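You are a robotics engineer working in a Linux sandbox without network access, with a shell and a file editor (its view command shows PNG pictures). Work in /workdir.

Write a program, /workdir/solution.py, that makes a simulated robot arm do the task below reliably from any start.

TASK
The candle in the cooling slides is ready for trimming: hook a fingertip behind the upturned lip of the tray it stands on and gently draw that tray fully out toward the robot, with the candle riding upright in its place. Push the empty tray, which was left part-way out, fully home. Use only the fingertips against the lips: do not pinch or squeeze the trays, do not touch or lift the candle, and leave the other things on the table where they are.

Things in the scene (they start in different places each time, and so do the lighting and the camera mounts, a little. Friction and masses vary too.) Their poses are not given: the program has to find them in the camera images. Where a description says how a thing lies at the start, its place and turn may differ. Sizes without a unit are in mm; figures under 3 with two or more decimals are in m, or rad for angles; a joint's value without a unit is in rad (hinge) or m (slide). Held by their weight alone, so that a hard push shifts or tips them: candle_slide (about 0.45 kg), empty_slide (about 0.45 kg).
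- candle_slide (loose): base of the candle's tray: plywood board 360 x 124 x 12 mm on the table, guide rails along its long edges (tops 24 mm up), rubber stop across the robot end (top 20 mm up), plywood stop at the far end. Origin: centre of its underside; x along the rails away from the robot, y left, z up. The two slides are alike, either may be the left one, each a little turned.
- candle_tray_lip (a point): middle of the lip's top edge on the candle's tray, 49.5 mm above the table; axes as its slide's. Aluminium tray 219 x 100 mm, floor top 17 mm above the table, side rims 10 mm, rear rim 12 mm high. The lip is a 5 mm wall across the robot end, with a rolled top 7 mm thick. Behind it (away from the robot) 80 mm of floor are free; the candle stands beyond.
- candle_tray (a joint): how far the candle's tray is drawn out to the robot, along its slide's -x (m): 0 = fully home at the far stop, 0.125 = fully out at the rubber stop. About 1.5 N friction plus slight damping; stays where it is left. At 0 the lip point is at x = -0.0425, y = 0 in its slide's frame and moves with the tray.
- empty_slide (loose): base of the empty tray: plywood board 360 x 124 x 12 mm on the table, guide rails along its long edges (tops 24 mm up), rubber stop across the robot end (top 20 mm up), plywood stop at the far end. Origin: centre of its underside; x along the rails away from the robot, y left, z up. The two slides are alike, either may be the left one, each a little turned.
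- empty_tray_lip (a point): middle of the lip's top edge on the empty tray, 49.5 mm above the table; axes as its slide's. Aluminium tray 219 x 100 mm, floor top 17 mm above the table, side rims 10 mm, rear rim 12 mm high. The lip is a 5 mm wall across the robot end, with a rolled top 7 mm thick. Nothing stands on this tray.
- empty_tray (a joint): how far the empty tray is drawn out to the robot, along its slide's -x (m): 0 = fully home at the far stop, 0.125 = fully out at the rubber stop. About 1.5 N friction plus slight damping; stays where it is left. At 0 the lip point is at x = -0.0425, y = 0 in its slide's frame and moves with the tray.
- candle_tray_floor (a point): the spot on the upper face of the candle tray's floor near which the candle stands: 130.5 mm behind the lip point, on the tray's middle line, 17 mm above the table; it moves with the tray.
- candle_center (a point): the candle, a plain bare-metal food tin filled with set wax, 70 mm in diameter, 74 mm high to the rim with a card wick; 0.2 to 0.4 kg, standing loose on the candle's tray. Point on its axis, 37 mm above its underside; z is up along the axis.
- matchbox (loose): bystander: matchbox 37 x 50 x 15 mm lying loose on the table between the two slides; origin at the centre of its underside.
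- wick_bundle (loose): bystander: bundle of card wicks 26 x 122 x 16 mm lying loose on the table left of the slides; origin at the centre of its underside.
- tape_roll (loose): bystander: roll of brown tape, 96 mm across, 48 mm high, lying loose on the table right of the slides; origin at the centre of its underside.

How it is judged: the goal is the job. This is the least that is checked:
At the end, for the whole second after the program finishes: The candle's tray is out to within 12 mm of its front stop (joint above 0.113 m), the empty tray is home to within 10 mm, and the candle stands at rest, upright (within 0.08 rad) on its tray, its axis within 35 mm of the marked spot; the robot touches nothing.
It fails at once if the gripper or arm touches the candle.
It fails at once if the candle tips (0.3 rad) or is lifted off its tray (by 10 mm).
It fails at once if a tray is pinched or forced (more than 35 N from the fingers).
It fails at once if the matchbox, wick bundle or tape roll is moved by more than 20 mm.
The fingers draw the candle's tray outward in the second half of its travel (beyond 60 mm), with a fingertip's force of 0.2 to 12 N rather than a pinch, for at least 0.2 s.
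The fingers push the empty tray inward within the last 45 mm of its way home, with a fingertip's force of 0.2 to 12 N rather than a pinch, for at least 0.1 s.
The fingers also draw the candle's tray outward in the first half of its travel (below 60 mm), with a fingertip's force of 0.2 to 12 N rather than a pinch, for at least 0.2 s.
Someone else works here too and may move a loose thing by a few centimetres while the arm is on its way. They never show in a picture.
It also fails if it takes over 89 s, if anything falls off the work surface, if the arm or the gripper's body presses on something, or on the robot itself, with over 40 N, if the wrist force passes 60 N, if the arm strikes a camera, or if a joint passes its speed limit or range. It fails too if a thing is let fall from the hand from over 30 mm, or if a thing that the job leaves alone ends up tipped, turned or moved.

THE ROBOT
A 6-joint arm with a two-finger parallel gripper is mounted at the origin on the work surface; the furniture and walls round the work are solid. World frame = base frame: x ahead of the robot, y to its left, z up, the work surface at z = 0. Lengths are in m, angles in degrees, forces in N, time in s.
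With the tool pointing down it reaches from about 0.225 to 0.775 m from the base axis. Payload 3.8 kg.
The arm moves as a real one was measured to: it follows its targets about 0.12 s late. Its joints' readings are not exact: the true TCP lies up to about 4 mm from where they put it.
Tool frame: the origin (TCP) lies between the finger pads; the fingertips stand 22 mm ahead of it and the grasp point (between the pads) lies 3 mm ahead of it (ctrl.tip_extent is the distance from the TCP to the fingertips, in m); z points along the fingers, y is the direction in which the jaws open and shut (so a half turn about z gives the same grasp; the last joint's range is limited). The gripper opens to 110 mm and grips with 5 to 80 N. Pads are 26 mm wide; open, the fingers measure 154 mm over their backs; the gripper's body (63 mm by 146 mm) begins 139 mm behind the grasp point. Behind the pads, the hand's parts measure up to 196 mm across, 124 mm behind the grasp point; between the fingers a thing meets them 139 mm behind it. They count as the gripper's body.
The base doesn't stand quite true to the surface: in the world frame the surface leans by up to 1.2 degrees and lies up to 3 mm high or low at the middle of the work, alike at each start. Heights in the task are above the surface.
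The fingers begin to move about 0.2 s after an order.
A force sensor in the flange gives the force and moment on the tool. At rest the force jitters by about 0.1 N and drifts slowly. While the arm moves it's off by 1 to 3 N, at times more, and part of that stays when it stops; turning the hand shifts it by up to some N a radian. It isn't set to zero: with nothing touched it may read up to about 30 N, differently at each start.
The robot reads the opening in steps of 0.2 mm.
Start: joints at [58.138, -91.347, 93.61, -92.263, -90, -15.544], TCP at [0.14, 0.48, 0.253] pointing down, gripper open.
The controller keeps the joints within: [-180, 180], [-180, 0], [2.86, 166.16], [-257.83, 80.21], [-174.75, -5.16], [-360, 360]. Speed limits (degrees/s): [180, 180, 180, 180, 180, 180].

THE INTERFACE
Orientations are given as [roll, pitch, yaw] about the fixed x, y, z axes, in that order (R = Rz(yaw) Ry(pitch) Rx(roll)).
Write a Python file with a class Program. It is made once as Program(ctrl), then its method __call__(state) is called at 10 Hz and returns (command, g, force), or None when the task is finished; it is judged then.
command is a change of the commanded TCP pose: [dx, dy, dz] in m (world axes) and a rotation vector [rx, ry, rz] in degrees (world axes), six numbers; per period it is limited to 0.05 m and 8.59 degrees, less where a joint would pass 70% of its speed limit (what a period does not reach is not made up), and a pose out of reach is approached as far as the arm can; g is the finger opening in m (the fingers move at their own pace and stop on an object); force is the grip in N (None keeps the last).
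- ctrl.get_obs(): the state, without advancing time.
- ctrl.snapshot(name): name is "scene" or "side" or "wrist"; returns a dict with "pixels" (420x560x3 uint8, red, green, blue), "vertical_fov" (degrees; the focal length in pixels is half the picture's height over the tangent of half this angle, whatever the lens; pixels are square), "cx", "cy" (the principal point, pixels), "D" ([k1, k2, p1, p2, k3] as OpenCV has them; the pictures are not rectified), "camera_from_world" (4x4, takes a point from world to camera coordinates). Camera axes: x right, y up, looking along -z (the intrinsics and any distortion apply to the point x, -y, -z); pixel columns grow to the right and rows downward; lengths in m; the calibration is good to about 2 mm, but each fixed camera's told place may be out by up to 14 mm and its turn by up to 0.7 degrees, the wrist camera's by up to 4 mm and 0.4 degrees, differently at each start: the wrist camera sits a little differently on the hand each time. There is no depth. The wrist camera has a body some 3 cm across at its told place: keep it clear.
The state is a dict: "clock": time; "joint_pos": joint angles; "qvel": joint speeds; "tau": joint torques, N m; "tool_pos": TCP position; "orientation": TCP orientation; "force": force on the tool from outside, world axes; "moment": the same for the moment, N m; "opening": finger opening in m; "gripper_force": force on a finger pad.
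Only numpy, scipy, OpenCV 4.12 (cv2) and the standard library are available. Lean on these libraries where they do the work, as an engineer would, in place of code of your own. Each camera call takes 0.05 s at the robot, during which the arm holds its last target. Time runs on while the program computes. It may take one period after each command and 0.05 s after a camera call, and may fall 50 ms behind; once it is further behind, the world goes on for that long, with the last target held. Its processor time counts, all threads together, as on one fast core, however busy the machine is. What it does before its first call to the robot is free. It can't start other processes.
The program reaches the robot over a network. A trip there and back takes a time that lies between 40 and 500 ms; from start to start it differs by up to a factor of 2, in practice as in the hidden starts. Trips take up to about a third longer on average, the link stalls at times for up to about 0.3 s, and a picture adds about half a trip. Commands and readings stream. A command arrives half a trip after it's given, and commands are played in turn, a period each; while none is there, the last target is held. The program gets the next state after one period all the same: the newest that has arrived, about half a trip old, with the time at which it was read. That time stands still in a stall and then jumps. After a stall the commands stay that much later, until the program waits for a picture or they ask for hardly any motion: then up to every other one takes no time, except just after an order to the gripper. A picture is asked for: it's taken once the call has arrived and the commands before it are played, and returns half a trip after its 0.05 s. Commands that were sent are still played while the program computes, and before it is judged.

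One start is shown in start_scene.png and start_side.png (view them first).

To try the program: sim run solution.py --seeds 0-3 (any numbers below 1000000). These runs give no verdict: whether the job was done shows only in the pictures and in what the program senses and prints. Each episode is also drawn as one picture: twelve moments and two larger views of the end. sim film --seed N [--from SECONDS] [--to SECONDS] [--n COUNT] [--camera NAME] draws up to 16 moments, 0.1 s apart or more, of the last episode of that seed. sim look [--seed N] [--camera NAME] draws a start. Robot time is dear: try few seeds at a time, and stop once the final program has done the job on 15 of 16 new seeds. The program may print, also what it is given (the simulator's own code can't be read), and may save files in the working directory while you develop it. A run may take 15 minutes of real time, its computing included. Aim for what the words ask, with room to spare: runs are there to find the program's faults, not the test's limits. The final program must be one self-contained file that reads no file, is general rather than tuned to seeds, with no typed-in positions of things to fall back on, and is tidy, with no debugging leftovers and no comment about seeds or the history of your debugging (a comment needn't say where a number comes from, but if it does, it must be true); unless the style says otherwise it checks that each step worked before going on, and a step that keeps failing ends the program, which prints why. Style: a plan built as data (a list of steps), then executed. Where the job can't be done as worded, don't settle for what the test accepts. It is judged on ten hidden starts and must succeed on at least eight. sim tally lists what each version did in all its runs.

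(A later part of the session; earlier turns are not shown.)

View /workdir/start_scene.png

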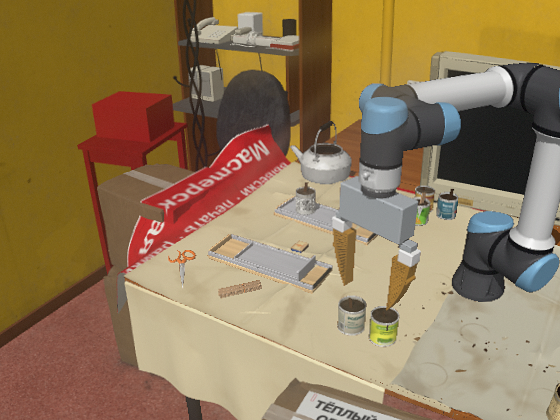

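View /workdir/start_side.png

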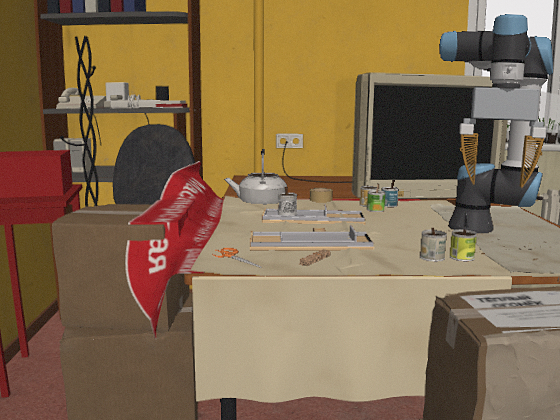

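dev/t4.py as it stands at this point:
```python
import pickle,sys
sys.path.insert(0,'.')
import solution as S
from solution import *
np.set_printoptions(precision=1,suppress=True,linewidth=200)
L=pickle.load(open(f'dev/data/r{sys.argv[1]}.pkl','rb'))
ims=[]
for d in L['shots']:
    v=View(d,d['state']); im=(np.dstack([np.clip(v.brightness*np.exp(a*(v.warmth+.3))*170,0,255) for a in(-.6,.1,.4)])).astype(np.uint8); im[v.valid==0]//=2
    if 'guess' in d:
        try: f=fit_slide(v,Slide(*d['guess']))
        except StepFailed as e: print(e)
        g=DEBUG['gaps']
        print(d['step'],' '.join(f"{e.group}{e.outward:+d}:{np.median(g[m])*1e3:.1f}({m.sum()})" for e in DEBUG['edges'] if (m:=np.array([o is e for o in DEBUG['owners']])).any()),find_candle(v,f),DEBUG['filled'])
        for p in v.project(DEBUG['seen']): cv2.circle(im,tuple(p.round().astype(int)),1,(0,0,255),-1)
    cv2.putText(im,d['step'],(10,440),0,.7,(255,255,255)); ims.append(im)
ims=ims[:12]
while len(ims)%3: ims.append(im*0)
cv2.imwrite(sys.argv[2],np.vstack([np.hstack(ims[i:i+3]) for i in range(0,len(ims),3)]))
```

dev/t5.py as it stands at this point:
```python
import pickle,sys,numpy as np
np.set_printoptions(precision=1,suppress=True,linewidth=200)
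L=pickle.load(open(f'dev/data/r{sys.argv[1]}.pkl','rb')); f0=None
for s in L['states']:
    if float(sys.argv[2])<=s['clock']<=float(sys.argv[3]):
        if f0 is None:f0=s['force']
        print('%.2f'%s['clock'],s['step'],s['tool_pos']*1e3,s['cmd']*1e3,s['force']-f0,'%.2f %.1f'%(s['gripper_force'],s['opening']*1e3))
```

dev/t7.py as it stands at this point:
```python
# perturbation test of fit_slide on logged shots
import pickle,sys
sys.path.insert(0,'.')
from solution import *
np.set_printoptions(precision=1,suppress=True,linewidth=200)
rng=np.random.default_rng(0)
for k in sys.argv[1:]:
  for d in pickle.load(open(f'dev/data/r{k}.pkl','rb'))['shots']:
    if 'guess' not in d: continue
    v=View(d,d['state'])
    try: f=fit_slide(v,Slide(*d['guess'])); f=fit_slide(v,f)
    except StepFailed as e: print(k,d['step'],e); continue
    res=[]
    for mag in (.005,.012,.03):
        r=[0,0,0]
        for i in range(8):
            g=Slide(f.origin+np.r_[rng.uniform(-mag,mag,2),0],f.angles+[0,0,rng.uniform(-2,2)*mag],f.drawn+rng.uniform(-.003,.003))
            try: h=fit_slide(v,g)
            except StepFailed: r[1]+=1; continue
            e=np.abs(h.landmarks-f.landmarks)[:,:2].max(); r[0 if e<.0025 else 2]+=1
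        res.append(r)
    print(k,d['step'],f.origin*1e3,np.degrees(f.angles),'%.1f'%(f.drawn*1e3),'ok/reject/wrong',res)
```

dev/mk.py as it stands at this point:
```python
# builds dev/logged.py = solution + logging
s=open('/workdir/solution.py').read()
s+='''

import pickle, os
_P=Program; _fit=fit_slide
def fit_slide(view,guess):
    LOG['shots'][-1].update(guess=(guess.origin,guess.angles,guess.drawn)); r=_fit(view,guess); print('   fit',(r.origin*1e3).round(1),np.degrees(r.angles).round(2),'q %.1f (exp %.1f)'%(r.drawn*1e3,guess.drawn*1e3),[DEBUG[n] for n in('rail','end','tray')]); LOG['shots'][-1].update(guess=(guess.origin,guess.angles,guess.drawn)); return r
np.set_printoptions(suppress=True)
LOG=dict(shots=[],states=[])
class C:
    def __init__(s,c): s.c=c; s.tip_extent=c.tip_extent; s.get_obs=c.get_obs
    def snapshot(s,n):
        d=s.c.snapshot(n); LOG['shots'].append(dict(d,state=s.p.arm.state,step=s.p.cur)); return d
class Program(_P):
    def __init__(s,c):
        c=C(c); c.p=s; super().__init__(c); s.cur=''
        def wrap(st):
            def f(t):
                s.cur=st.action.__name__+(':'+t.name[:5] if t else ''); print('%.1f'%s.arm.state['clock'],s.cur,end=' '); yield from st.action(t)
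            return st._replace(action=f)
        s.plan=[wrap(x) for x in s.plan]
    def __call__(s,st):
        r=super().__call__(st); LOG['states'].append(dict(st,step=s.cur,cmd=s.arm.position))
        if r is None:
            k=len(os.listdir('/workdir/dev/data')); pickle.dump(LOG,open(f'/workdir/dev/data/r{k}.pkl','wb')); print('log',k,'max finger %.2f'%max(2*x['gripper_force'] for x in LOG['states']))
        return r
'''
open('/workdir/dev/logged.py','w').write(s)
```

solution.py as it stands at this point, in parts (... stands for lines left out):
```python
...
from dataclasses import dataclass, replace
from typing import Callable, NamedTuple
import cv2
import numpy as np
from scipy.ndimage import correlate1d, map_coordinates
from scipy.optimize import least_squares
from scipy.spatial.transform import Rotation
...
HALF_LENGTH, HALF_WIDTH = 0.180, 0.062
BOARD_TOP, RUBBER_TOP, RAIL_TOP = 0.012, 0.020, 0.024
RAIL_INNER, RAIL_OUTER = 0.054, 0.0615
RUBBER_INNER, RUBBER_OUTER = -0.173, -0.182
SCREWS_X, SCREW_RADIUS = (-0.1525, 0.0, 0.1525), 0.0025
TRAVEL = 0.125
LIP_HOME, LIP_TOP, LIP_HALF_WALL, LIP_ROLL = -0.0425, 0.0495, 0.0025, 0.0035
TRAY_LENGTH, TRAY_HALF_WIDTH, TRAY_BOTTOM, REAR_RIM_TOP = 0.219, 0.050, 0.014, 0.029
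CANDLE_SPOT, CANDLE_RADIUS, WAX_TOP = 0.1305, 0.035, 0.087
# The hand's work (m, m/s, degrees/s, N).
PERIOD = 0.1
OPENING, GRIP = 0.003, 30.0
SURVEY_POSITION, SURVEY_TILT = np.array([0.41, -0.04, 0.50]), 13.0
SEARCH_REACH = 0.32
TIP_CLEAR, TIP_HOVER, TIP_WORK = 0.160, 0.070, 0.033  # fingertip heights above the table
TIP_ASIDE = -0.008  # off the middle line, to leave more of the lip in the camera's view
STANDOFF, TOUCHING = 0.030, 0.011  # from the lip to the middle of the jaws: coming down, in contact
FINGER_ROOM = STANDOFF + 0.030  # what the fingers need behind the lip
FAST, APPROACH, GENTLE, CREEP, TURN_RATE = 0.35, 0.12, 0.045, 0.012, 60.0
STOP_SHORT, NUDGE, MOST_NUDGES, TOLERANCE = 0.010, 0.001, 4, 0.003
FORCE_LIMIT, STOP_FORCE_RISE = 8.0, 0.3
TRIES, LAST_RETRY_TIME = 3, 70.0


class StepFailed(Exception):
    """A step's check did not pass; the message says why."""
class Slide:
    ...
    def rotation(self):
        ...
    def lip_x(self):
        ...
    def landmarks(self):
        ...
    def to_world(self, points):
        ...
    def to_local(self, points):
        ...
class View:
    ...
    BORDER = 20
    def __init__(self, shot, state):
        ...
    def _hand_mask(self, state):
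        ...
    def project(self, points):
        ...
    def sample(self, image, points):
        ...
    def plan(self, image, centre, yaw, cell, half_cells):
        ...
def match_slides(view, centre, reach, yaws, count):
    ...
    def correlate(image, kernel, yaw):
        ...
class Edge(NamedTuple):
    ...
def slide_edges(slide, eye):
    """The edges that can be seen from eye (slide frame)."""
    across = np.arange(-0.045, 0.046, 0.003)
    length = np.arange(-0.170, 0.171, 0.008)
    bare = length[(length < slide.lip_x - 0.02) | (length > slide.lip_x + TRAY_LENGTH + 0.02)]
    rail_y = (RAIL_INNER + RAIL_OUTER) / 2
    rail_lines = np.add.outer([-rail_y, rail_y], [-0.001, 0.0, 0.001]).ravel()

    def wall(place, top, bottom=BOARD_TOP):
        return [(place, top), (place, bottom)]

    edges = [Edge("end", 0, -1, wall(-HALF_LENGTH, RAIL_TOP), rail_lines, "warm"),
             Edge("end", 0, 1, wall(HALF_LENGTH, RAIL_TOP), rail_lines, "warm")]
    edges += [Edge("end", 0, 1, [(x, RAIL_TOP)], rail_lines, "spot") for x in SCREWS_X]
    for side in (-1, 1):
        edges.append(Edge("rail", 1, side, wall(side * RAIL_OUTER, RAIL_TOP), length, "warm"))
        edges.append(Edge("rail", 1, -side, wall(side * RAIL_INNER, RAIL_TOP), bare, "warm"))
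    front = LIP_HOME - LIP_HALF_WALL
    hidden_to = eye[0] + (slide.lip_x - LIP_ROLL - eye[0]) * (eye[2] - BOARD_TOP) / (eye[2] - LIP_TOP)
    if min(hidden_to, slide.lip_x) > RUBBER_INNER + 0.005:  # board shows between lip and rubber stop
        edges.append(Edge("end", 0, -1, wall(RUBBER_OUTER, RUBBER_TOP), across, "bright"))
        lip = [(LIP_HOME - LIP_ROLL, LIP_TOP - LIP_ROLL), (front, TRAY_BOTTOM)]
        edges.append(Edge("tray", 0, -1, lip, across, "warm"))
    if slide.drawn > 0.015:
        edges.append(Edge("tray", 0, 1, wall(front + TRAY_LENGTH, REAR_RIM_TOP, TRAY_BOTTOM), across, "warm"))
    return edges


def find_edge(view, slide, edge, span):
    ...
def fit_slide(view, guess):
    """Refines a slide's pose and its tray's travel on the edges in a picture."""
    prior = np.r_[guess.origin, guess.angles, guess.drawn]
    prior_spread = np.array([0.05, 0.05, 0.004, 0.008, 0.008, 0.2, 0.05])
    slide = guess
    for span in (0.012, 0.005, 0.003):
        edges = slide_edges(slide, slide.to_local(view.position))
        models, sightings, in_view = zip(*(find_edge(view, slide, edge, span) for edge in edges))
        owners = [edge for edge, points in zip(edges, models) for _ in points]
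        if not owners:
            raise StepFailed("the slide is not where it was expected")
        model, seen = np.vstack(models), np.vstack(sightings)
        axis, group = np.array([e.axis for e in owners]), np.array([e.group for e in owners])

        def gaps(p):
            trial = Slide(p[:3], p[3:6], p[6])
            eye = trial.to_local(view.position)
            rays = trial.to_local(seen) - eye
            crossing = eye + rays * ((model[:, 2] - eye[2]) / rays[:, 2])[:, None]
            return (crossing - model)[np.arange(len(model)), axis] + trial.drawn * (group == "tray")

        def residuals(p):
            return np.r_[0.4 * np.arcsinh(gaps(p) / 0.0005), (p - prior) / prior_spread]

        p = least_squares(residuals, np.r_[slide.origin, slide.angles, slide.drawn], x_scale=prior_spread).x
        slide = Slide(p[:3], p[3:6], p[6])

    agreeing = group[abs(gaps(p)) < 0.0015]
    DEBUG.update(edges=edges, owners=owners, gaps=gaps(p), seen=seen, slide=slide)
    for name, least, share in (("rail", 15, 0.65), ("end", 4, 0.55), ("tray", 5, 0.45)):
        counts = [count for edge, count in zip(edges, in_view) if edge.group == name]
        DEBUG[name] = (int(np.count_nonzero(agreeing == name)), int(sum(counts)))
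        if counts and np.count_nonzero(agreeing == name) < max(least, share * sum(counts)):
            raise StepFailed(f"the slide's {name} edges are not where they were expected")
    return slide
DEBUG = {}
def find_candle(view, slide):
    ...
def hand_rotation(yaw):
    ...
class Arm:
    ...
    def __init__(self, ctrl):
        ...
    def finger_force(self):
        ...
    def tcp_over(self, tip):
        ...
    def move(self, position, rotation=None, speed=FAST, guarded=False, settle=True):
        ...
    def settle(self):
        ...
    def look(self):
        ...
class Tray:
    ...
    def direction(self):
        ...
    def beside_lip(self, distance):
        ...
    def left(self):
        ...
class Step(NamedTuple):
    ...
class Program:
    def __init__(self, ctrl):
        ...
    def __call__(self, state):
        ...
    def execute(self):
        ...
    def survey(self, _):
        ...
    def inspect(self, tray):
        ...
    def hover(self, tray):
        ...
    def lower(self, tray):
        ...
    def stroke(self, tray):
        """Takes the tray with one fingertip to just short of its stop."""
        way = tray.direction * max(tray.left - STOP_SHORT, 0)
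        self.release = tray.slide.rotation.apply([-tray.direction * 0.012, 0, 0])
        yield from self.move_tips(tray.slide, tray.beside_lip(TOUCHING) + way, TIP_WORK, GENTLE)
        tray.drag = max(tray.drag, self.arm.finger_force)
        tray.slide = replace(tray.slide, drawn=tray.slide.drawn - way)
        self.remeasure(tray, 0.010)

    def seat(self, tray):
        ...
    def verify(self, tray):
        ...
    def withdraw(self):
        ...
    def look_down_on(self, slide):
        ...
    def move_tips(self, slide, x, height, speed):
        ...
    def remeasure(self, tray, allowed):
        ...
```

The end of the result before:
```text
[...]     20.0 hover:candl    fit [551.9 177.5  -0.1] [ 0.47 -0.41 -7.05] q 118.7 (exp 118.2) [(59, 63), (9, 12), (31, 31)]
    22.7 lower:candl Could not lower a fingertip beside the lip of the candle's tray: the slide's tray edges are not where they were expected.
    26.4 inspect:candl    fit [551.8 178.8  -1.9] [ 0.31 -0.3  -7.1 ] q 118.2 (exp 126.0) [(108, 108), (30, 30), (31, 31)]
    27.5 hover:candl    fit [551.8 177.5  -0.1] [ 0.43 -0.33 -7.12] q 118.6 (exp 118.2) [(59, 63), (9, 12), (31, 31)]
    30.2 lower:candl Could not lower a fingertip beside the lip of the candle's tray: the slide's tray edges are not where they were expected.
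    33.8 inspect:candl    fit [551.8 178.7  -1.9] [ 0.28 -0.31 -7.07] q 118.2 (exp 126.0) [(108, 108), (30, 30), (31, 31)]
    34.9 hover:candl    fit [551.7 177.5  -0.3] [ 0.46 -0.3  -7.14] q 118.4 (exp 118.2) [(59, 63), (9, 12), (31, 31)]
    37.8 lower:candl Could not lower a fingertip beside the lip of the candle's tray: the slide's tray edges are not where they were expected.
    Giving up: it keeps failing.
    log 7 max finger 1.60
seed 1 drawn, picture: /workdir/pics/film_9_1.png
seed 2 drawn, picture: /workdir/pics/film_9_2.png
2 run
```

```bash
cd /workdir; python3 dev/t4.py 7 dev/v.png >/dev/null;python3 dev/t5.py 8 12.9 22.5 | awk 'NR%2'; python3 dev/t5.py 8 33 39.5| awk 'NR%2'; python3 dev/t5.py 7 11.6 14.6| awk 'NR%2'
```

View /workdir/dev/v.png

```text
12.96 stroke:candl [ 496.6 -208.9   48.5] [ 496.4 -209.    48.4] [0. 0. 0.] 0.00 3.0
13.76 stroke:candl [ 496.6 -208.9   48.4] [ 495.2 -209.1   48.4] [-0.3 -0.2  0.2] 0.00 3.0
13.93 stroke:candl [ 496.6 -208.9   48.4] [ 492.7 -209.5   48.4] [-0.1 -0.1  0.1] 0.00 3.0
14.10 stroke:candl [ 496.4 -208.9   48.4] [ 489.1 -210.    48.3] [-0.4  0.1  0.2] 0.00 3.0
14.33 stroke:candl [ 495.2 -209.1   48.4] [ 484.4 -210.7   48.3] [-0.1 -0.4  0.1] 0.00 3.0
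14.51 stroke:candl [ 493.3 -209.4   48.4] [ 478.7 -211.5   48.3] [-0.1  0.4 -0.6] 0.00 3.0
14.77 stroke:candl [ 488.7 -210.    48.3] [ 472.1 -212.4   48.3] [ 0.1  0.1 -0.4] 0.00 3.0
14.96 stroke:candl [ 484.4 -210.7   48.4] [ 464.8 -213.4   48.3] [ 0.9 -0.  -0.2] 0.51 3.0
15.14 stroke:candl [ 479.5 -211.3   48.4] [ 456.8 -214.6   48.2] [ 1.6 -0.3  0.2] 0.74 3.0
15.34 stroke:candl [ 473.2 -212.2   48.4] [ 448.3 -215.8   48.2] [ 1.9  0.1 -0.8] 0.74 3.0
15.53 stroke:candl [ 466.3 -213.2   48.4] [ 439.6 -217.    48.2] [ 1.5  0.7 -0.4] 0.77 3.0
15.73 stroke:candl [ 458.4 -214.3   48.3] [ 430.7 -218.3   48.2] [ 1.5  1.1 -0.6] 0.77 3.0
15.93 stroke:candl [ 450.1 -215.5   48.3] [ 421.9 -219.5   48.1] [1.4 0.6 0.3] 0.78 3.0
16.17 stroke:candl [ 439.9 -217.    48.3] [ 413.3 -220.7   48.1] [1.5 1.1 0.2] 0.78 3.0
16.37 stroke:candl [ 431.  -218.3   48.3] [ 405.  -221.9   48.1] [ 1.4  0.  -0.1] 0.78 3.0
16.57 stroke:candl [ 422.2 -219.5   48.2] [ 397.4 -223.    48. ] [ 1.1  0.4 -0.5] 0.75 3.0
16.77 stroke:candl [ 413.6 -220.7   48.2] [ 390.4 -224.    48. ] [ 1.6  0.2 -0.2] 0.77 3.0
16.93 stroke:candl [ 407.1 -221.6   48.2] [ 384.2 -224.9   48. ] [ 1.8  0.4 -0.1] 0.76 3.0
17.08 stroke:candl [ 400.8 -222.5   48.1] [ 379.  -225.6   48. ] [ 1.6  0.2 -0.5] 0.74 3.0
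17.28 stroke:candl [ 393.5 -223.5   48.1] [ 374.8 -226.2   48. ] [ 1.9  0.1 -0. ] 0.74 3.0
17.52 stroke:candl [ 386.  -224.6   48.1] [ 371.8 -226.6   48. ] [ 2.   0.2 -0.3] 0.74 3.0
17.76 stroke:candl [ 379.5 -225.6   48. ] [ 369.9 -226.9   48. ] [ 1.5  0.8 -0.2] 0.71 3.0
17.96 stroke:candl [ 375.3 -226.2   48. ] [ 369.3 -227.    48. ] [ 1.3  0.6 -0.7] 0.70 3.0
18.13 stroke:candl [ 372.5 -226.5   48. ] [ 369.3 -227.    48. ] [ 1.5  0.3 -0.1] 0.69 3.0
18.32 stroke:candl [ 370.5 -226.8   48. ] [ 369.3 -227.    48. ] [ 1.6 -0.1 -0.2] 0.68 3.0
18.54 seat:candl [ 369.6 -226.9   48. ] [ 369. -227.   48.] [1.2 0.2 0.1] 0.67 3.0
19.37 seat:candl [ 369.4 -227.    48. ] [ 367.5 -227.2   47.9] [ 1.2 -0.3 -0.1] 0.68 3.0
19.56 seat:candl [ 369.4 -227.    48. ] [ 366.5 -227.4   47.9] [ 1.3 -0.1 -0.1] 0.68 3.0
19.78 seat:candl [ 368.9 -227.    48. ] [ 366.5 -227.4   47.9] [ 1.3 -0.4 -0. ] 0.70 3.0
20.00 seat:candl [ 367.3 -227.2   48. ] [ 366.5 -227.4   47.9] [ 1.3  0.2 -0.4] 0.67 3.0
20.21 seat:candl [ 366.7 -227.4   48. ] [ 366.1 -227.4   47.9] [ 1.3  0.1 -0.4] 0.68 3.0
20.33 seat:candl [ 366.7 -227.3   48. ] [ 365.6 -227.5   47.9] [ 1.3  0.2 -0.5] 0.68 3.0
20.58 seat:candl [ 366.6 -227.3   48. ] [ 365.5 -227.5   47.9] [ 1.1 -0.  -0.4] 0.68 3.0
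20.77 seat:candl [ 366.3 -227.4   48. ] [ 365.5 -227.5   47.9] [ 1.1 -0.1 -0.1] 0.69 3.0
21.00 seat:candl [ 365.8 -227.5   48. ] [ 365.4 -227.5   47.9] [ 1.3 -0.1 -0.2] 0.68 3.0
21.17 seat:candl [ 365.7 -227.5   48. ] [ 364.8 -227.6   47.9] [ 1.3 -0.1 -0.1] 0.68 3.0
21.41 seat:candl [ 365.7 -227.5   48. ] [ 364.5 -227.7   47.9] [ 1.5 -0.1 -0.5] 0.68 3.0
21.60 seat:candl [ 365.6 -227.5   48. ] [ 364.5 -227.7   47.9] [ 1.9 -0.2 -0.4] 0.93 3.0
21.81 seat:candl [ 365.2 -227.6   48. ] [ 364.5 -227.7   47.9] [ 3.1 -0.1  0.2] 1.46 3.0
22.00 verify:candl [ 364.9 -227.6   48. ] [ 365.6 -227.5   47.9] [3.  0.1 0.1] 1.48 3.0
22.12 verify:candl [ 364.9 -227.6   48.1] [ 372.3 -226.5   48. ] [ 2.9  0.1 -0.1] 1.48 3.0
22.40 verify:candl [ 364.9 -227.6   48.1] [ 376.4 -226.    48. ] [ 2.8  0.3 -0.1] 1.49 3.0
33.06 lower:empty [411.  106.5  53.6] [411.1 106.6  52.7] [0. 0. 0.] 0.00 3.0
33.21 stroke:empty [411.1 106.5  52.8] [411.4 106.7  52.8] [ 0.2  0.3 -0.1] 0.00 3.0
34.06 stroke:empty [411.1 106.6  52.7] [413.5 107.5  52.8] [0.2 0.2 0.1] 0.00 3.0
34.26 stroke:empty [411.1 106.6  52.7] [417.7 109.   52.9] [ 0.1 -0.  -0.1] 0.00 3.0
34.44 stroke:empty [411.7 106.8  52.8] [423.7 111.3  53.1] [-0.1  0.   0.2] 0.00 3.0
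34.58 stroke:empty [413.3 107.3  52.8] [430.9 114.   53.3] [-0.1  0.   0.5] 0.00 3.0
34.85 stroke:empty [418.8 109.5  53. ] [439.  117.   53.6] [ 0.4  0.1 -0.6] 0.00 3.0
35.04 stroke:empty [424.5 111.6  53.1] [447.4 120.1  53.8] [ 0.3  0.  -0.8] 0.00 3.0
35.26 stroke:empty [432.3 114.5  53.3] [455.5 123.2  54. ] [-1.3 -0.8 -0.5] 0.77 3.0
35.44 stroke:empty [439.2 117.1  53.5] [462.7 125.9  54.2] [-1.3 -0.4  0. ] 0.73 3.0
35.65 stroke:empty [447.8 120.3  53.7] [468.7 128.1  54.4] [-1.4 -0.8 -0.3] 0.74 3.0
35.86 stroke:empty [456.1 123.4  53.9] [472.9 129.7  54.5] [-1.3  0.  -0.3] 0.73 3.0
35.99 stroke:empty [461.  125.2  54.1] [475.  130.5  54.6] [-1.6 -0.7  0.3] 0.73 3.0
36.22 stroke:empty [467.9 127.8  54.3] [475.3 130.6  54.6] [-1.5 -0.2 -0.5] 0.73 3.0
36.42 stroke:empty [472.3 129.4  54.4] [475.3 130.6  54.6] [-0.6 -0.9 -0.2] 0.70 3.0
36.63 stroke:empty [474.7 130.3  54.5] [475.3 130.6  54.6] [-1.3 -0.6 -0.7] 0.67 3.0
37.48 seat:empty [475.1 130.5  54.5] [476.  130.8  54.6] [-1.1 -0.9 -0.4] 0.67 3.0
37.67 seat:empty [475.1 130.5  54.5] [477.8 131.5  54.6] [-0.9 -1.  -0.5] 0.67 3.0
37.87 seat:empty [475.2 130.5  54.5] [479.8 132.3  54.7] [-1.3 -0.9 -0.7] 0.67 3.0
38.05 seat:empty [475.8 130.7  54.5] [481.2 132.8  54.7] [-0.8 -0.5 -0.4] 0.68 3.0
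38.28 seat:empty [477.8 131.5  54.6] [481.3 132.8  54.7] [-0.1 -0.8 -0.4] 0.69 3.0
38.48 seat:empty [479.6 132.1  54.6] [481.3 132.8  54.7] [-0.6 -1.  -0.4] 0.70 3.0
38.67 seat:empty [480.9 132.6  54.6] [481.3 132.8  54.7] [-0.9 -0.4 -0.3] 0.79 3.0
38.88 verify:empty [481.1 132.7  54.6] [477.5 131.4  54.6] [-1.  -0.8  0.2] 0.85 3.0
38.92 verify:empty [481.1 132.7  54.6] [471.2 129.   54.6] [-1.3 -0.4 -0.1] 0.85 3.0
39.27 verify:empty [481.1 132.7  54.6] [470.1 128.6  58.4] [-1.2 -0.4  0.1] 0.84 3.0
39.43 verify:empty [481.  132.6  54.6] [470.1 128.6  86.4] [-0.   0.  -0.1] 0.36 3.0
11.61 stroke:candl [532.2 172.2  54. ] [532.  172.2  53.9] [0. 0. 0.] 0.00 3.0
12.23 stroke:candl [532.2 172.2  53.9] [530.8 172.3  53.9] [ 0.4 -0.4  0.2] 0.00 3.0
12.43 stroke:candl [532.1 172.2  53.9] [528.5 172.6  53.9] [ 0.1 -0.6  0.3] 0.00 3.0
12.61 stroke:candl [531.6 172.2  53.9] [525.  173.   53.9] [ 0.3 -0.7 -0.3] 0.00 3.0
12.79 stroke:candl [530.1 172.4  53.9] [520.4 173.6  53.8] [ 0.3 -0.2  0.1] 0.00 3.0
13.04 stroke:candl [526.4 172.9  53.9] [514.9 174.3  53.8] [ 0.8 -0.  -0.3] 0.00 3.0
13.24 stroke:candl [522.3 173.3  53.8] [508.5 175.   53.8] [ 0.3 -0.2 -0.3] 0.00 3.0
13.40 stroke:candl [518.3 173.8  53.8] [501.4 175.9  53.7] [ 0.6 -0.7  0.2] 0.00 3.0
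13.61 stroke:candl [512.4 174.5  53.9] [493.6 176.8  53.7] [ 2.3 -0.7 -0.6] 0.76 3.0
13.81 stroke:candl [505.7 175.4  53.9] [485.3 177.8  53.7] [ 2.4 -0.6 -0.2] 0.75 3.0
14.04 stroke:candl [497.2 176.4  53.9] [476.8 178.9  53.6] [ 2.1 -0.3 -0.5] 0.76 3.0
14.23 stroke:candl [489.5 177.3  53.8] [468.  179.9  53.6] [ 2.2 -0.3 -0.5] 0.76 3.0
14.42 stroke:candl [481.8 178.2  53.8] [459.3 181.   53.5] [ 2.8 -0.6 -0.4] 0.78 3.0
```

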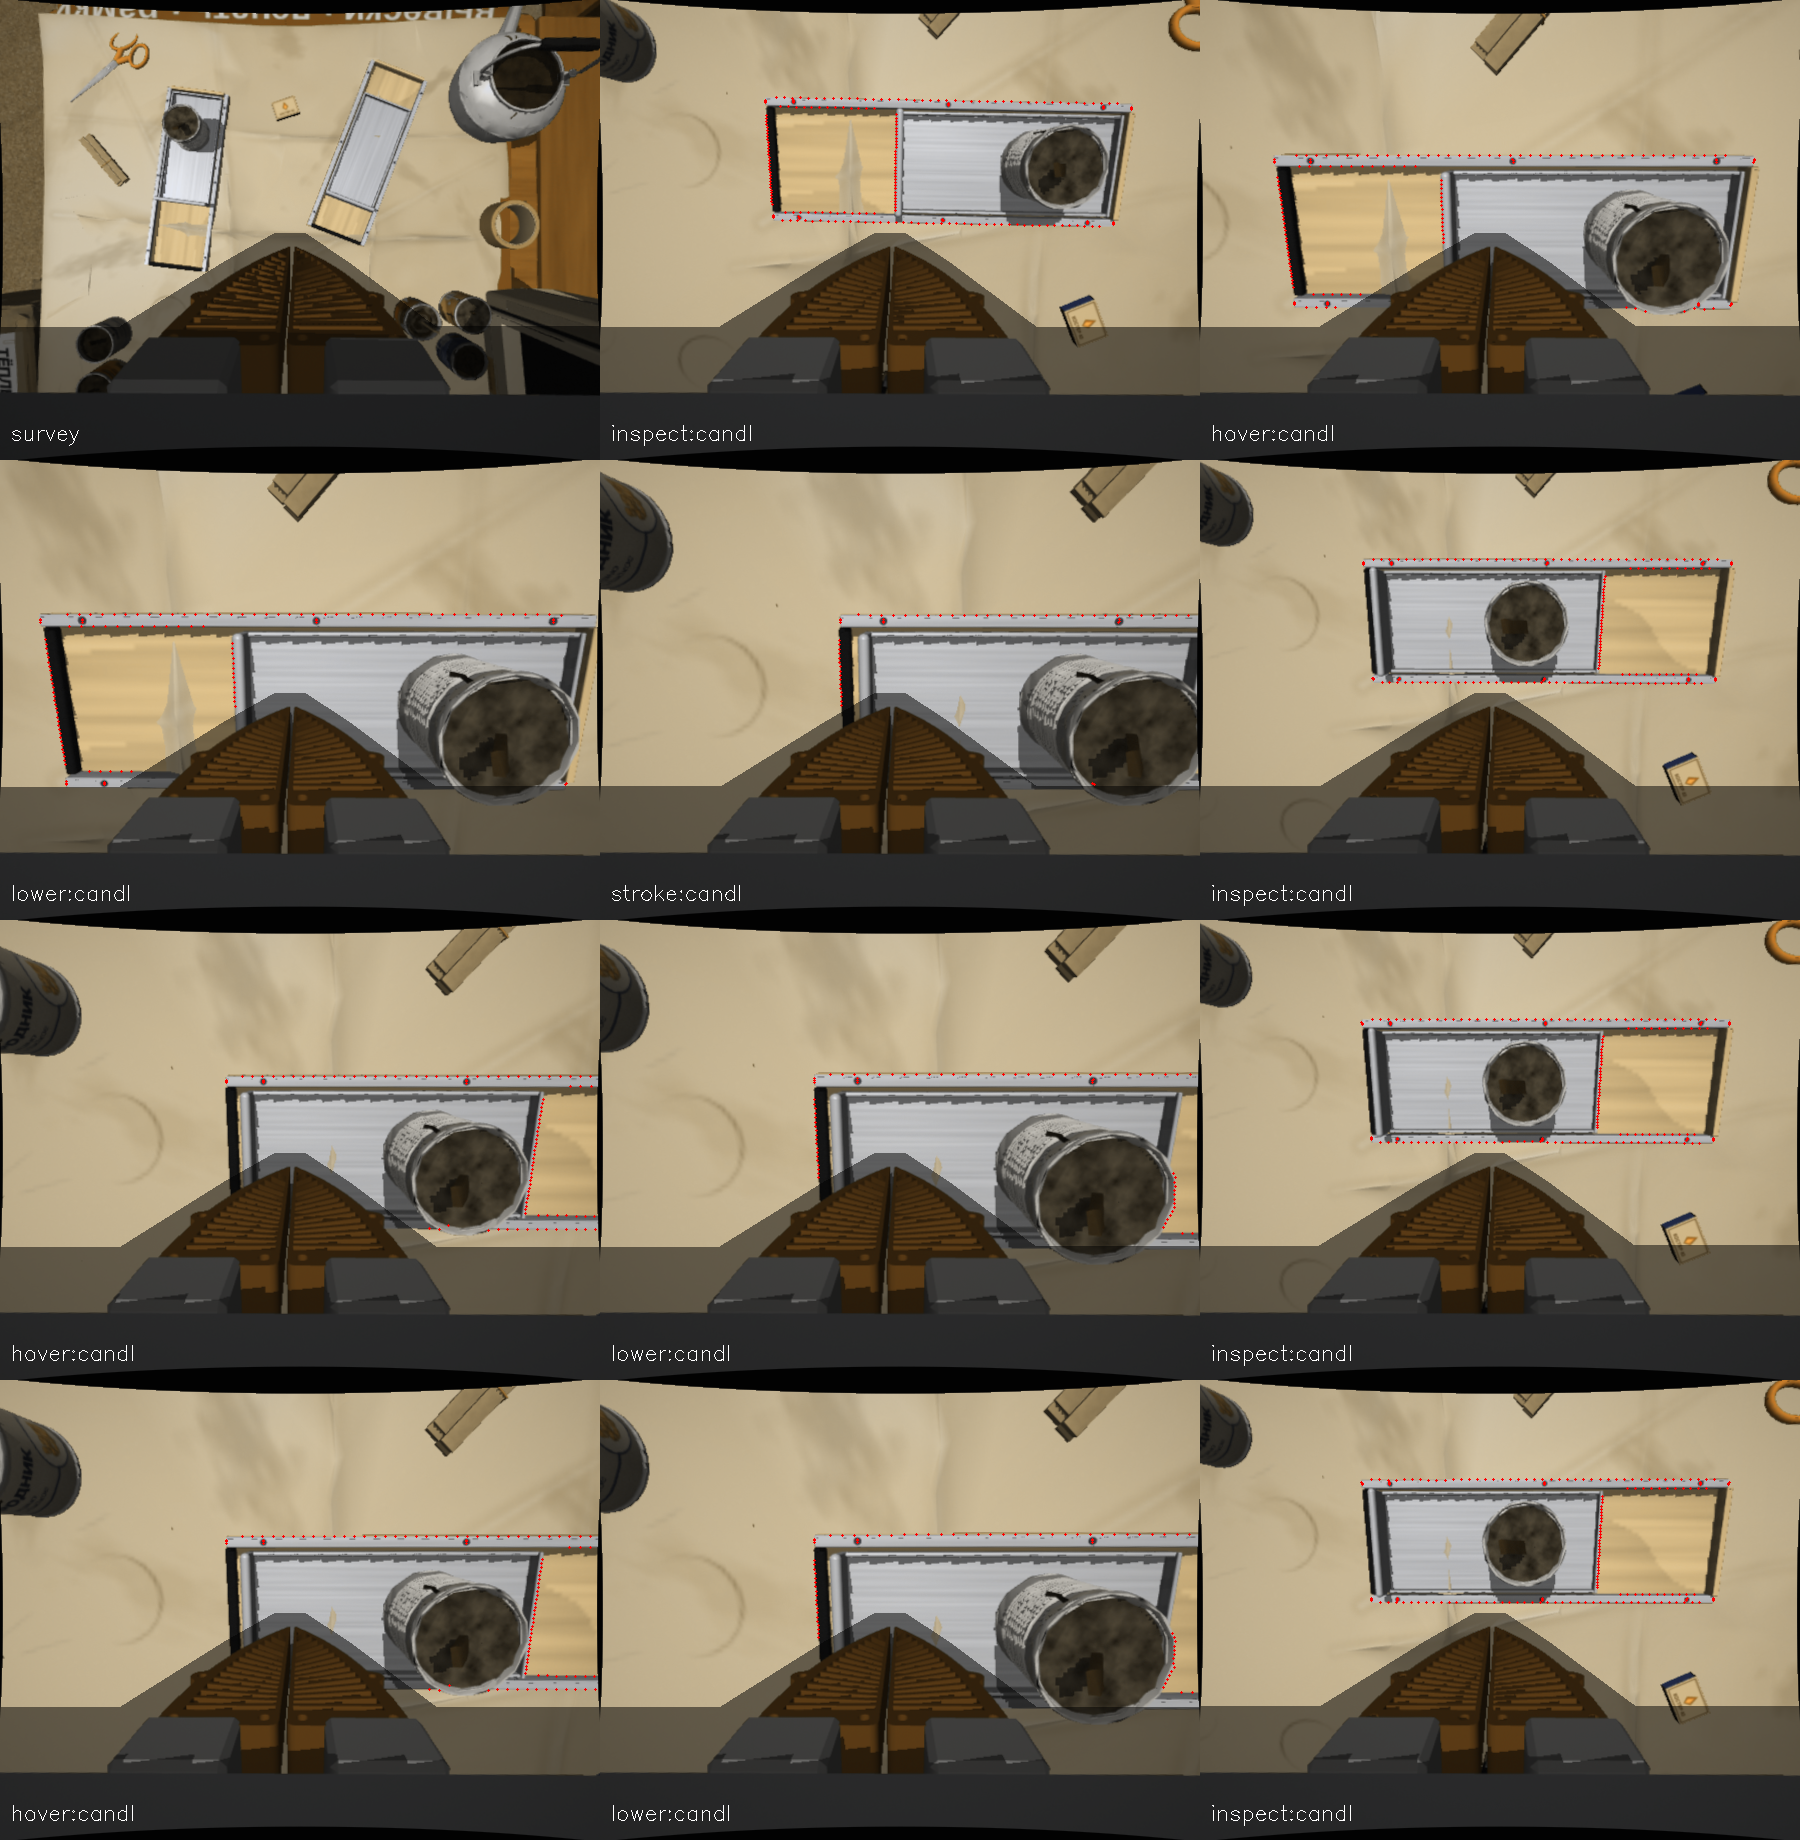

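```bash
cd /workdir; python3 - <<'E'
s=open('solution.py').read()
def rep(a,b):
    global s
    assert s.count(a)==1,(s.count(a),a); s=s.replace(a,b)
rep("0.030, 0.011","0.030, 0.0155")
rep("= 0.010, 0.001, 4, 0.003","= 0.018, 0.001, 5, 0.003")
rep("RUBBER_INNER + 0.005","RUBBER_INNER + 0.010")
rep('''    if slide.drawn > 0.015:
''','''    rear = front + TRAY_LENGTH
    # The rear rim needs board behind it, and a view steep enough to pass over a candle.
    if slide.drawn > 0.015 and rear - slide.drawn - eye[0] < 0.55 * eye[2]:
''')
rep("wall(front + TRAY_LENGTH,","wall(rear,")
rep('''        edges = slide_edges(slide, slide.to_local(view.position))
''','')
rep('''    slide = guess
''','''    edges = slide_edges(guess, guess.to_local(view.position))
    slide = guess
''')
rep("max(tray.drag, self.arm.finger_force)","tray.drag or self.arm.finger_force")
open('solution.py','w').write(s)
m=open('dev/mk.py').read()
m=m.replace("def fit_slide(view,guess):","""_ms=match_slides
def match_slides(v,c,r,y,n):
    o=_ms(v,c,r,y,n); print('[match',*['%.2f %s %.0f'%(q,(s.origin[:2]*1e3).round(),np.degrees(s.angles[2])) for q,s in o],']',end=''); return o
def fit_slide(view,guess):""")
open('dev/mk.py','w').write(m)
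E
python3 dev/t7.py 7 8 | sed 's/\[.*\] \[.*\] \(.* ok\)/\1/'; python3 dev/mk.py; sim run dev/logged.py --seeds 2-5
```

```text
7 inspect:candl 4.8 ok/reject/wrong [[8, 0, 0], [8, 0, 0], [2, 6, 0]]
7 hover:candl 4.8 ok/reject/wrong [[8, 0, 0], [8, 0, 0], [2, 6, 0]]
7 lower:candl 5.0 ok/reject/wrong [[8, 0, 0], [8, 0, 0], [2, 6, 0]]
7 stroke:candl 115.0 ok/reject/wrong [[6, 0, 2], [5, 2, 1], [0, 7, 1]]
7 inspect:candl 118.0 ok/reject/wrong [[8, 0, 0], [8, 0, 0], [1, 7, 0]]
7 hover:candl 118.2 ok/reject/wrong [[7, 0, 1], [4, 3, 1], [0, 8, 0]]
7 lower:candl 118.7 ok/reject/wrong [[8, 0, 0], [5, 3, 0], [0, 8, 0]]
7 inspect:candl 118.0 ok/reject/wrong [[8, 0, 0], [7, 1, 0], [1, 7, 0]]
7 hover:candl 118.2 ok/reject/wrong [[7, 0, 1], [4, 4, 0], [2, 6, 0]]
7 lower:candl 118.6 ok/reject/wrong [[7, 0, 1], [5, 2, 1], [1, 6, 1]]
7 inspect:candl 118.0 ok/reject/wrong [[8, 0, 0], [7, 1, 0], [4, 4, 0]]
7 hover:candl 118.2 ok/reject/wrong [[7, 1, 0], [3, 5, 0], [1, 7, 0]]
7 lower:candl 118.4 ok/reject/wrong [[6, 0, 2], [4, 4, 0], [1, 6, 1]]
8 inspect:candl 5.1 ok/reject/wrong [[8, 0, 0], [8, 0, 0], [3, 5, 0]]
8 hover:candl 5.4 ok/reject/wrong [[8, 0, 0], [8, 0, 0], [0, 8, 0]]
8 lower:candl 5.7 ok/reject/wrong [[8, 0, 0], [8, 0, 0], [3, 5, 0]]
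8 stroke:candl 115.0 ok/reject/wrong [[4, 1, 3], [3, 4, 1], [0, 7, 1]]
8 verify:candl 124.6 ok/reject/wrong [[8, 0, 0], [7, 1, 0], [1, 7, 0]]
8 inspect:empty 59.2 ok/reject/wrong [[8, 0, 0], [8, 0, 0], [1, 7, 0]]
8 hover:empty 59.6 ok/reject/wrong [[8, 0, 0], [7, 1, 0], [1, 7, 0]]
8 lower:empty 59.7 ok/reject/wrong [[8, 0, 0], [8, 0, 0], [2, 6, 0]]
8 stroke:empty 6.4 ok/reject/wrong [[8, 0, 0], [8, 0, 0], [2, 6, 0]]
8 verify:empty 0.8 ok/reject/wrong [[8, 0, 0], [6, 2, 0], [2, 6, 0]]
seed 2: ran (64.13 s, 0.83 s of it while the program computed)
  peaks (forces smoothed over 0.04 s; joint_speed as a share of its limit): {'wrist_N': 2.86, 'joint_speed': 0.33}
  printed:
    0.0 survey [match 0.87 [ 601. -181.] -21 0.66 [548. 178.] -6 ]3.3 inspect:candl [match 0.69 [554. 177.] -6 ]   fit [552.  178.8  -2.1] [ 0.37 -0.2  -7.03] q 5.0 (exp 9.0) [(112, 112), (61, 61), (31, 31)]
    6.9 hover:candl    fit [550.8 178.3  -0.9] [ 0.61 -0.42 -6.96] q 5.0 (exp 5.0) [(70, 76), (58, 58), (16, 16)]
    9.5 lower:candl    fit [550.6 178.3  -0.3] [ 0.75 -0.5  -6.97] q 5.0 (exp 5.0) [(60, 61), (51, 53), (14, 14)]
    11.6 stroke:candl    fit [551.7 177.6   0.1] [ 0.84 -0.48 -7.05] q 107.4 (exp 107.0) [(32, 32), (29, 29), (11, 11)]
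    16.4 seat:candl 22.2 verify:candl    fit [550.8 178.9  -2.1] [ 0.88 -0.67 -7.13] q 124.9 (exp 125.0) [(110, 110), (30, 30), (31, 31)]
    The candle's tray is measured at 124.9 mm out.
    24.7 inspect:empty [match 0.85 [ 609. -184.] -21 ]   fit [ 607.6 -182.4   -5.9] [  0.18  -0.51 -21.16] q 65.1 (exp 72.0) [(108, 108), (52, 61), (62, 62)]
    27.2 hover:empty    fit [ 607.2 -183.2   -6. ] [  0.33  -0.33 -21.06] q 64.9 (exp 65.1) [(58, 58), (31, 31), (18, 18)]
    30.0 lower:empty    fit [ 607.1 -183.4   -5. ] [  0.41  -0.27 -21.15] q 65.1 (exp 64.9) [(35, 35), (29, 29), (16, 16)]
    32.3 stroke:empty Could not slide the empty tray: the slide's end edges are not where they were expected.
    37.2 inspect:empty [match 0.86 [ 656. -199.] -21 ][match 0.86 [ 656. -199.] -21 ]   fit [ 653.2 -199.1   -5.8] [  0.24  -0.61 -20.75] q 64.3 (exp 72.0) [(108, 108), (53, 61), (62, 62)]
    39.9 hover:empty    fit [ 653.  -200.1   -5.9] [  0.39  -0.44 -20.67] q 64.1 (exp 64.3) [(58, 58), (32, 32), (18, 18)]
    42.9 lower:empty    fit [ 652.9 -200.1   -4.5] [  0.45  -0.39 -20.71] q 64.4 (exp 64.1) [(35, 35), (28, 28), (16, 16)]
    45.1 stroke:empty Could not slide the empty tray: the slide's end edges are not where they were expected.
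    50.0 inspect:empty [match 0.79 [ 699. -214.] -21 ][match 0.78 [ 702. -215.] -21 ]   fit [ 698.8 -215.4   -5.5] [  0.31  -0.6  -20.3 ] q 63.9 (exp 72.0) [(108, 108), (55, 61), (62, 62)]
    52.6 hover:empty    fit [ 698.5 -216.3   -5.6] [  0.49  -0.39 -20.2 ] q 63.7 (exp 63.9) [(58, 58), (32, 32), (18, 18)]
    55.5 lower:empty    fit [ 698.4 -216.3   -4.6] [  0.58  -0.33 -20.23] q 64.0 (exp 63.7) [(37, 37), (29, 29), (16, 16)]
    57.6 stroke:empty Could not slide the empty tray: the slide's end edges are not where they were expected.
    Giving up: it keeps failing.
    log 11 max finger 2.20
seed 3: ran (47.14 s, 0.56 s of it while the program computed)
  peaks (forces smoothed over 0.04 s; joint_speed as a share of its limit): {'wrist_N': 3.44, 'joint_speed': 0.34}
  printed:
    0.0 survey [match 0.76 [542. 166.] 12 0.63 [ 562. -142.] 0 ]3.4 inspect:candl [match 0.68 [ 565. -145.] 2 ]   fit [ 563.7 -144.    -5.7] [ 0.28 -0.18  1.56] q 4.2 (exp 6.0) [(112, 112), (61, 61), (31, 31)]
    7.5 hover:candl    fit [ 563.3 -144.5   -4. ] [ 0.52 -0.3   1.62] q 4.2 (exp 4.2) [(70, 76), (58, 58), (16, 16)]
    10.2 lower:candl    fit [ 563.4 -144.5   -3.4] [ 0.5  -0.27  1.66] q 4.5 (exp 4.2) [(60, 61), (51, 53), (14, 14)]
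    12.8 stroke:candl    fit [ 564.9 -144.4   -3.3] [ 0.48 -0.3   1.56] q 106.9 (exp 107.0) [(32, 32), (27, 30), (11, 11)]
    18.0 seat:candl 24.5 verify:candl    fit [ 563.2 -143.9   -5.5] [ 0.56 -0.5   1.53] q 124.7 (exp 125.0) [(110, 110), (30, 30), (31, 31)]
    The candle's tray is measured at 124.7 mm out.
    27.1 inspect:empty [match 0.82 [545. 167.] 10 ]   fit [542.9 165.3   0.3] [ 0.16 -0.6  10.41] q 78.9 (exp 87.0) [(108, 108), (60, 61), (62, 62)]
    29.8 hover:empty    fit [544.1 164.9   0.5] [ 0.3  -0.44 10.51] q 79.5 (exp 78.9) [(53, 53), (29, 29), (18, 18)]
    33.1 lower:empty    fit [544.2 164.8   1.6] [ 0.37 -0.39 10.41] q 79.6 (exp 79.5) [(31, 31), (26, 26), (16, 16)]
    35.5 stroke:empty    fit [543.5 164.8   1.2] [ 0.44 -0.39 10.5 ] q 17.2 (exp 18.0) [(49, 49), (40, 40), (11, 11)]
    39.3 seat:empty 42.4 verify:empty    fit [543.6 165.4  -0.9] [ 0.55 -0.34 10.46] q 0.6 (exp 0.0) [(113, 114), (61, 61), (31, 31)]
    The empty tray is measured at 0.6 mm out.
    Done: the candle's tray is out and the empty tray is home.
    log 9 max finger 3.37
seed 4: ran (73.28 s, 0.82 s of it while the program computed)
  peaks (forces smoothed over 0.04 s; joint_speed as a share of its limit): {'wrist_N': 2.49, 'joint_speed': 0.33}
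  printed:
    0.0 survey [match 0.79 [ 567. -269.] 9 0.71 [597. 148.] -6 ]3.3 inspect:candl [match 0.69 [600. 148.] -6 ]   fit [598.5 149.6  -5. ] [ 0.33 -0.14 -6.85] q 5.4 (exp 9.0) [(111, 112), (61, 61), (31, 31)]
    7.2 hover:candl    fit [598.  148.9  -3.6] [ 0.61 -0.29 -6.8 ] q 5.4 (exp 5.4) [(74, 76), (58, 58), (16, 16)]
    10.0 lower:candl    fit [598.1 148.9  -2.8] [ 0.69 -0.27 -6.79] q 5.5 (exp 5.4) [(58, 61), (51, 53), (14, 14)]
    12.5 stroke:candl    fit [599.3 149.1  -2.7] [ 0.71 -0.28 -6.87] q 109.1 (exp 107.0) [(33, 33), (31, 31), (12, 12)]
    17.7 seat:candl 23.6 verify:candl    fit [597.2 150.   -4.7] [ 0.81 -0.41 -6.86] q 124.9 (exp 125.0) [(110, 110), (30, 30), (31, 31)]
    The candle's tray is measured at 124.9 mm out.
    26.2 inspect:empty [match 0.79 [ 571. -271.] 9 ]   fit [ 567.8 -271.    -9.7] [ 0.18 -0.54  7.92] q 90.8 (exp 99.0) [(108, 108), (49, 61), (62, 62)]
    29.5 hover:empty    fit [ 568.7 -270.9  -10.4] [ 0.36 -0.49  7.93] q 90.5 (exp 90.8) [(52, 52), (27, 27), (19, 19)]
    33.0 lower:empty    fit [ 568.7 -271.    -9.5] [ 0.37 -0.44  7.88] q 90.6 (exp 90.5) [(29, 29), (24, 24), (16, 16)]
    35.6 stroke:empty Could not slide the empty tray: the slide's end edges are not where they were expected.
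    41.8 inspect:empty [match 0.79 [ 631. -259.] 8 ][match 0.81 [ 634. -259.] 8 ]   fit [ 630.4 -261.8   -8.9] [ 0.22 -0.79  8.02] q 78.5 (exp 87.0) [(108, 108), (49, 61), (62, 62)]
    45.0 hover:empty    fit [ 631.3 -261.8   -9.7] [ 0.4  -0.58  8.15] q 78.5 (exp 78.5) [(53, 53), (29, 29), (19, 19)]
    48.3 lower:empty    fit [ 631.3 -261.8   -9. ] [ 0.51 -0.54  8.07] q 78.5 (exp 78.5) [(31, 31), (27, 27), (16, 16)]
    50.8 stroke:empty Could not slide the empty tray: the slide's end edges are not where they were expected.
    56.8 inspect:empty [match 0.75 [ 688. -254.] 8 ][match 0.74 [ 688. -254.] 8 ]   fit [ 685.2 -253.8   -8.6] [ 0.21 -0.8   8.05] q 70.2 (exp 78.0) [(106, 106), (49, 61), (62, 62)]
    60.0 hover:empty    fit [ 686.  -253.7   -9.4] [ 0.39 -0.58  8.16] q 70.2 (exp 70.2) [(55, 55), (31, 31), (19, 19)]
    63.3 lower:empty    fit [ 686.1 -253.7   -8.1] [ 0.5  -0.54  8.12] q 70.4 (exp 70.2) [(33, 33), (28, 28), (16, 16)]
    65.9 stroke:empty Could not slide the empty tray: the slide's end edges are not where they were expected.
    Giving up: it keeps failing.
    log 12 max finger 2.41
seed 5: ran (49.99 s, 0.62 s of it while the program computed)
  peaks (forces smoothed over 0.04 s; joint_speed as a share of its limit): {'wrist_N': 2.33, 'joint_speed': 0.35}
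  printed:
    0.0 survey [match 0.68 [702. 108.] -21 0.48 [ 499. -103.] -3 ]3.4 inspect:candl [match 0.60 [ 499. -100.] -3 ]   fit [494.8 -98.4  -8.7] [ 0.29 -0.23 -3.72] q 6.1 (exp 12.0) [(110, 110), (61, 61), (31, 31)]
    7.3 hover:candl    fit [493.9 -99.   -7.3] [ 0.49 -0.41 -3.72] q 6.4 (exp 6.1) [(72, 76), (55, 58), (16, 16)]
    10.1 lower:candl    fit [493.8 -99.   -6.6] [ 0.59 -0.4  -3.7 ] q 6.5 (exp 6.4) [(59, 60), (51, 53), (14, 14)]
    12.5 stroke:candl    fit [495.2 -99.6  -6.5] [ 0.65 -0.36 -3.75] q 107.5 (exp 107.0) [(32, 32), (29, 29), (11, 11)]
    17.5 seat:candl 23.4 verify:candl    fit [493.6 -98.1  -8.4] [ 0.7  -0.57 -3.84] q 125.2 (exp 125.0) [(107, 110), (30, 30), (31, 31)]
    The candle's tray is measured at 125.2 mm out.
    26.1 inspect:empty [match 0.61 [704. 113.] -21 ]   fit [704.4 113.9  -1.3] [  0.19  -0.35 -21.91] q 86.5 (exp 87.0) [(108, 108), (52, 61), (62, 62)]
    28.6 hover:empty    fit [704.4 112.3  -1.8] [  0.35  -0.19 -21.9 ] q 86.3 (exp 86.5) [(53, 53), (27, 27), (18, 18)]
    31.9 lower:empty    fit [704.3 112.2  -0.4] [  0.48  -0.13 -21.98] q 86.4 (exp 86.3) [(30, 30), (25, 25), (16, 16)]
    34.3 stroke:empty    fit [703.8 113.   -0.8] [  0.61  -0.19 -21.9 ] q 14.3 (exp 18.0) [(49, 49), (40, 40), (13, 13)]
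    38.2 seat:empty Could not bring the empty tray onto its stop: no stop was felt.
    46.8 inspect:empty [match 0.73 [709. 111.] -22 ]   fit [709.2 111.7  -3.1] [  0.32  -0.   -21.92] q 0.2 (exp 0.0) [(114, 114), (58, 61), (31, 31)]
    Done: the candle's tray is out and the empty tray is home.
    log 10 max finger 2.08
seed 2 drawn, picture: /workdir/pics/film_13_2.png
seed 3 drawn, picture: /workdir/pics/film_13_3.png
seed 4 drawn, picture: /workdir/pics/film_13_4.png
seed 5 drawn, picture: /workdir/pics/film_13_5.png
4 run
```

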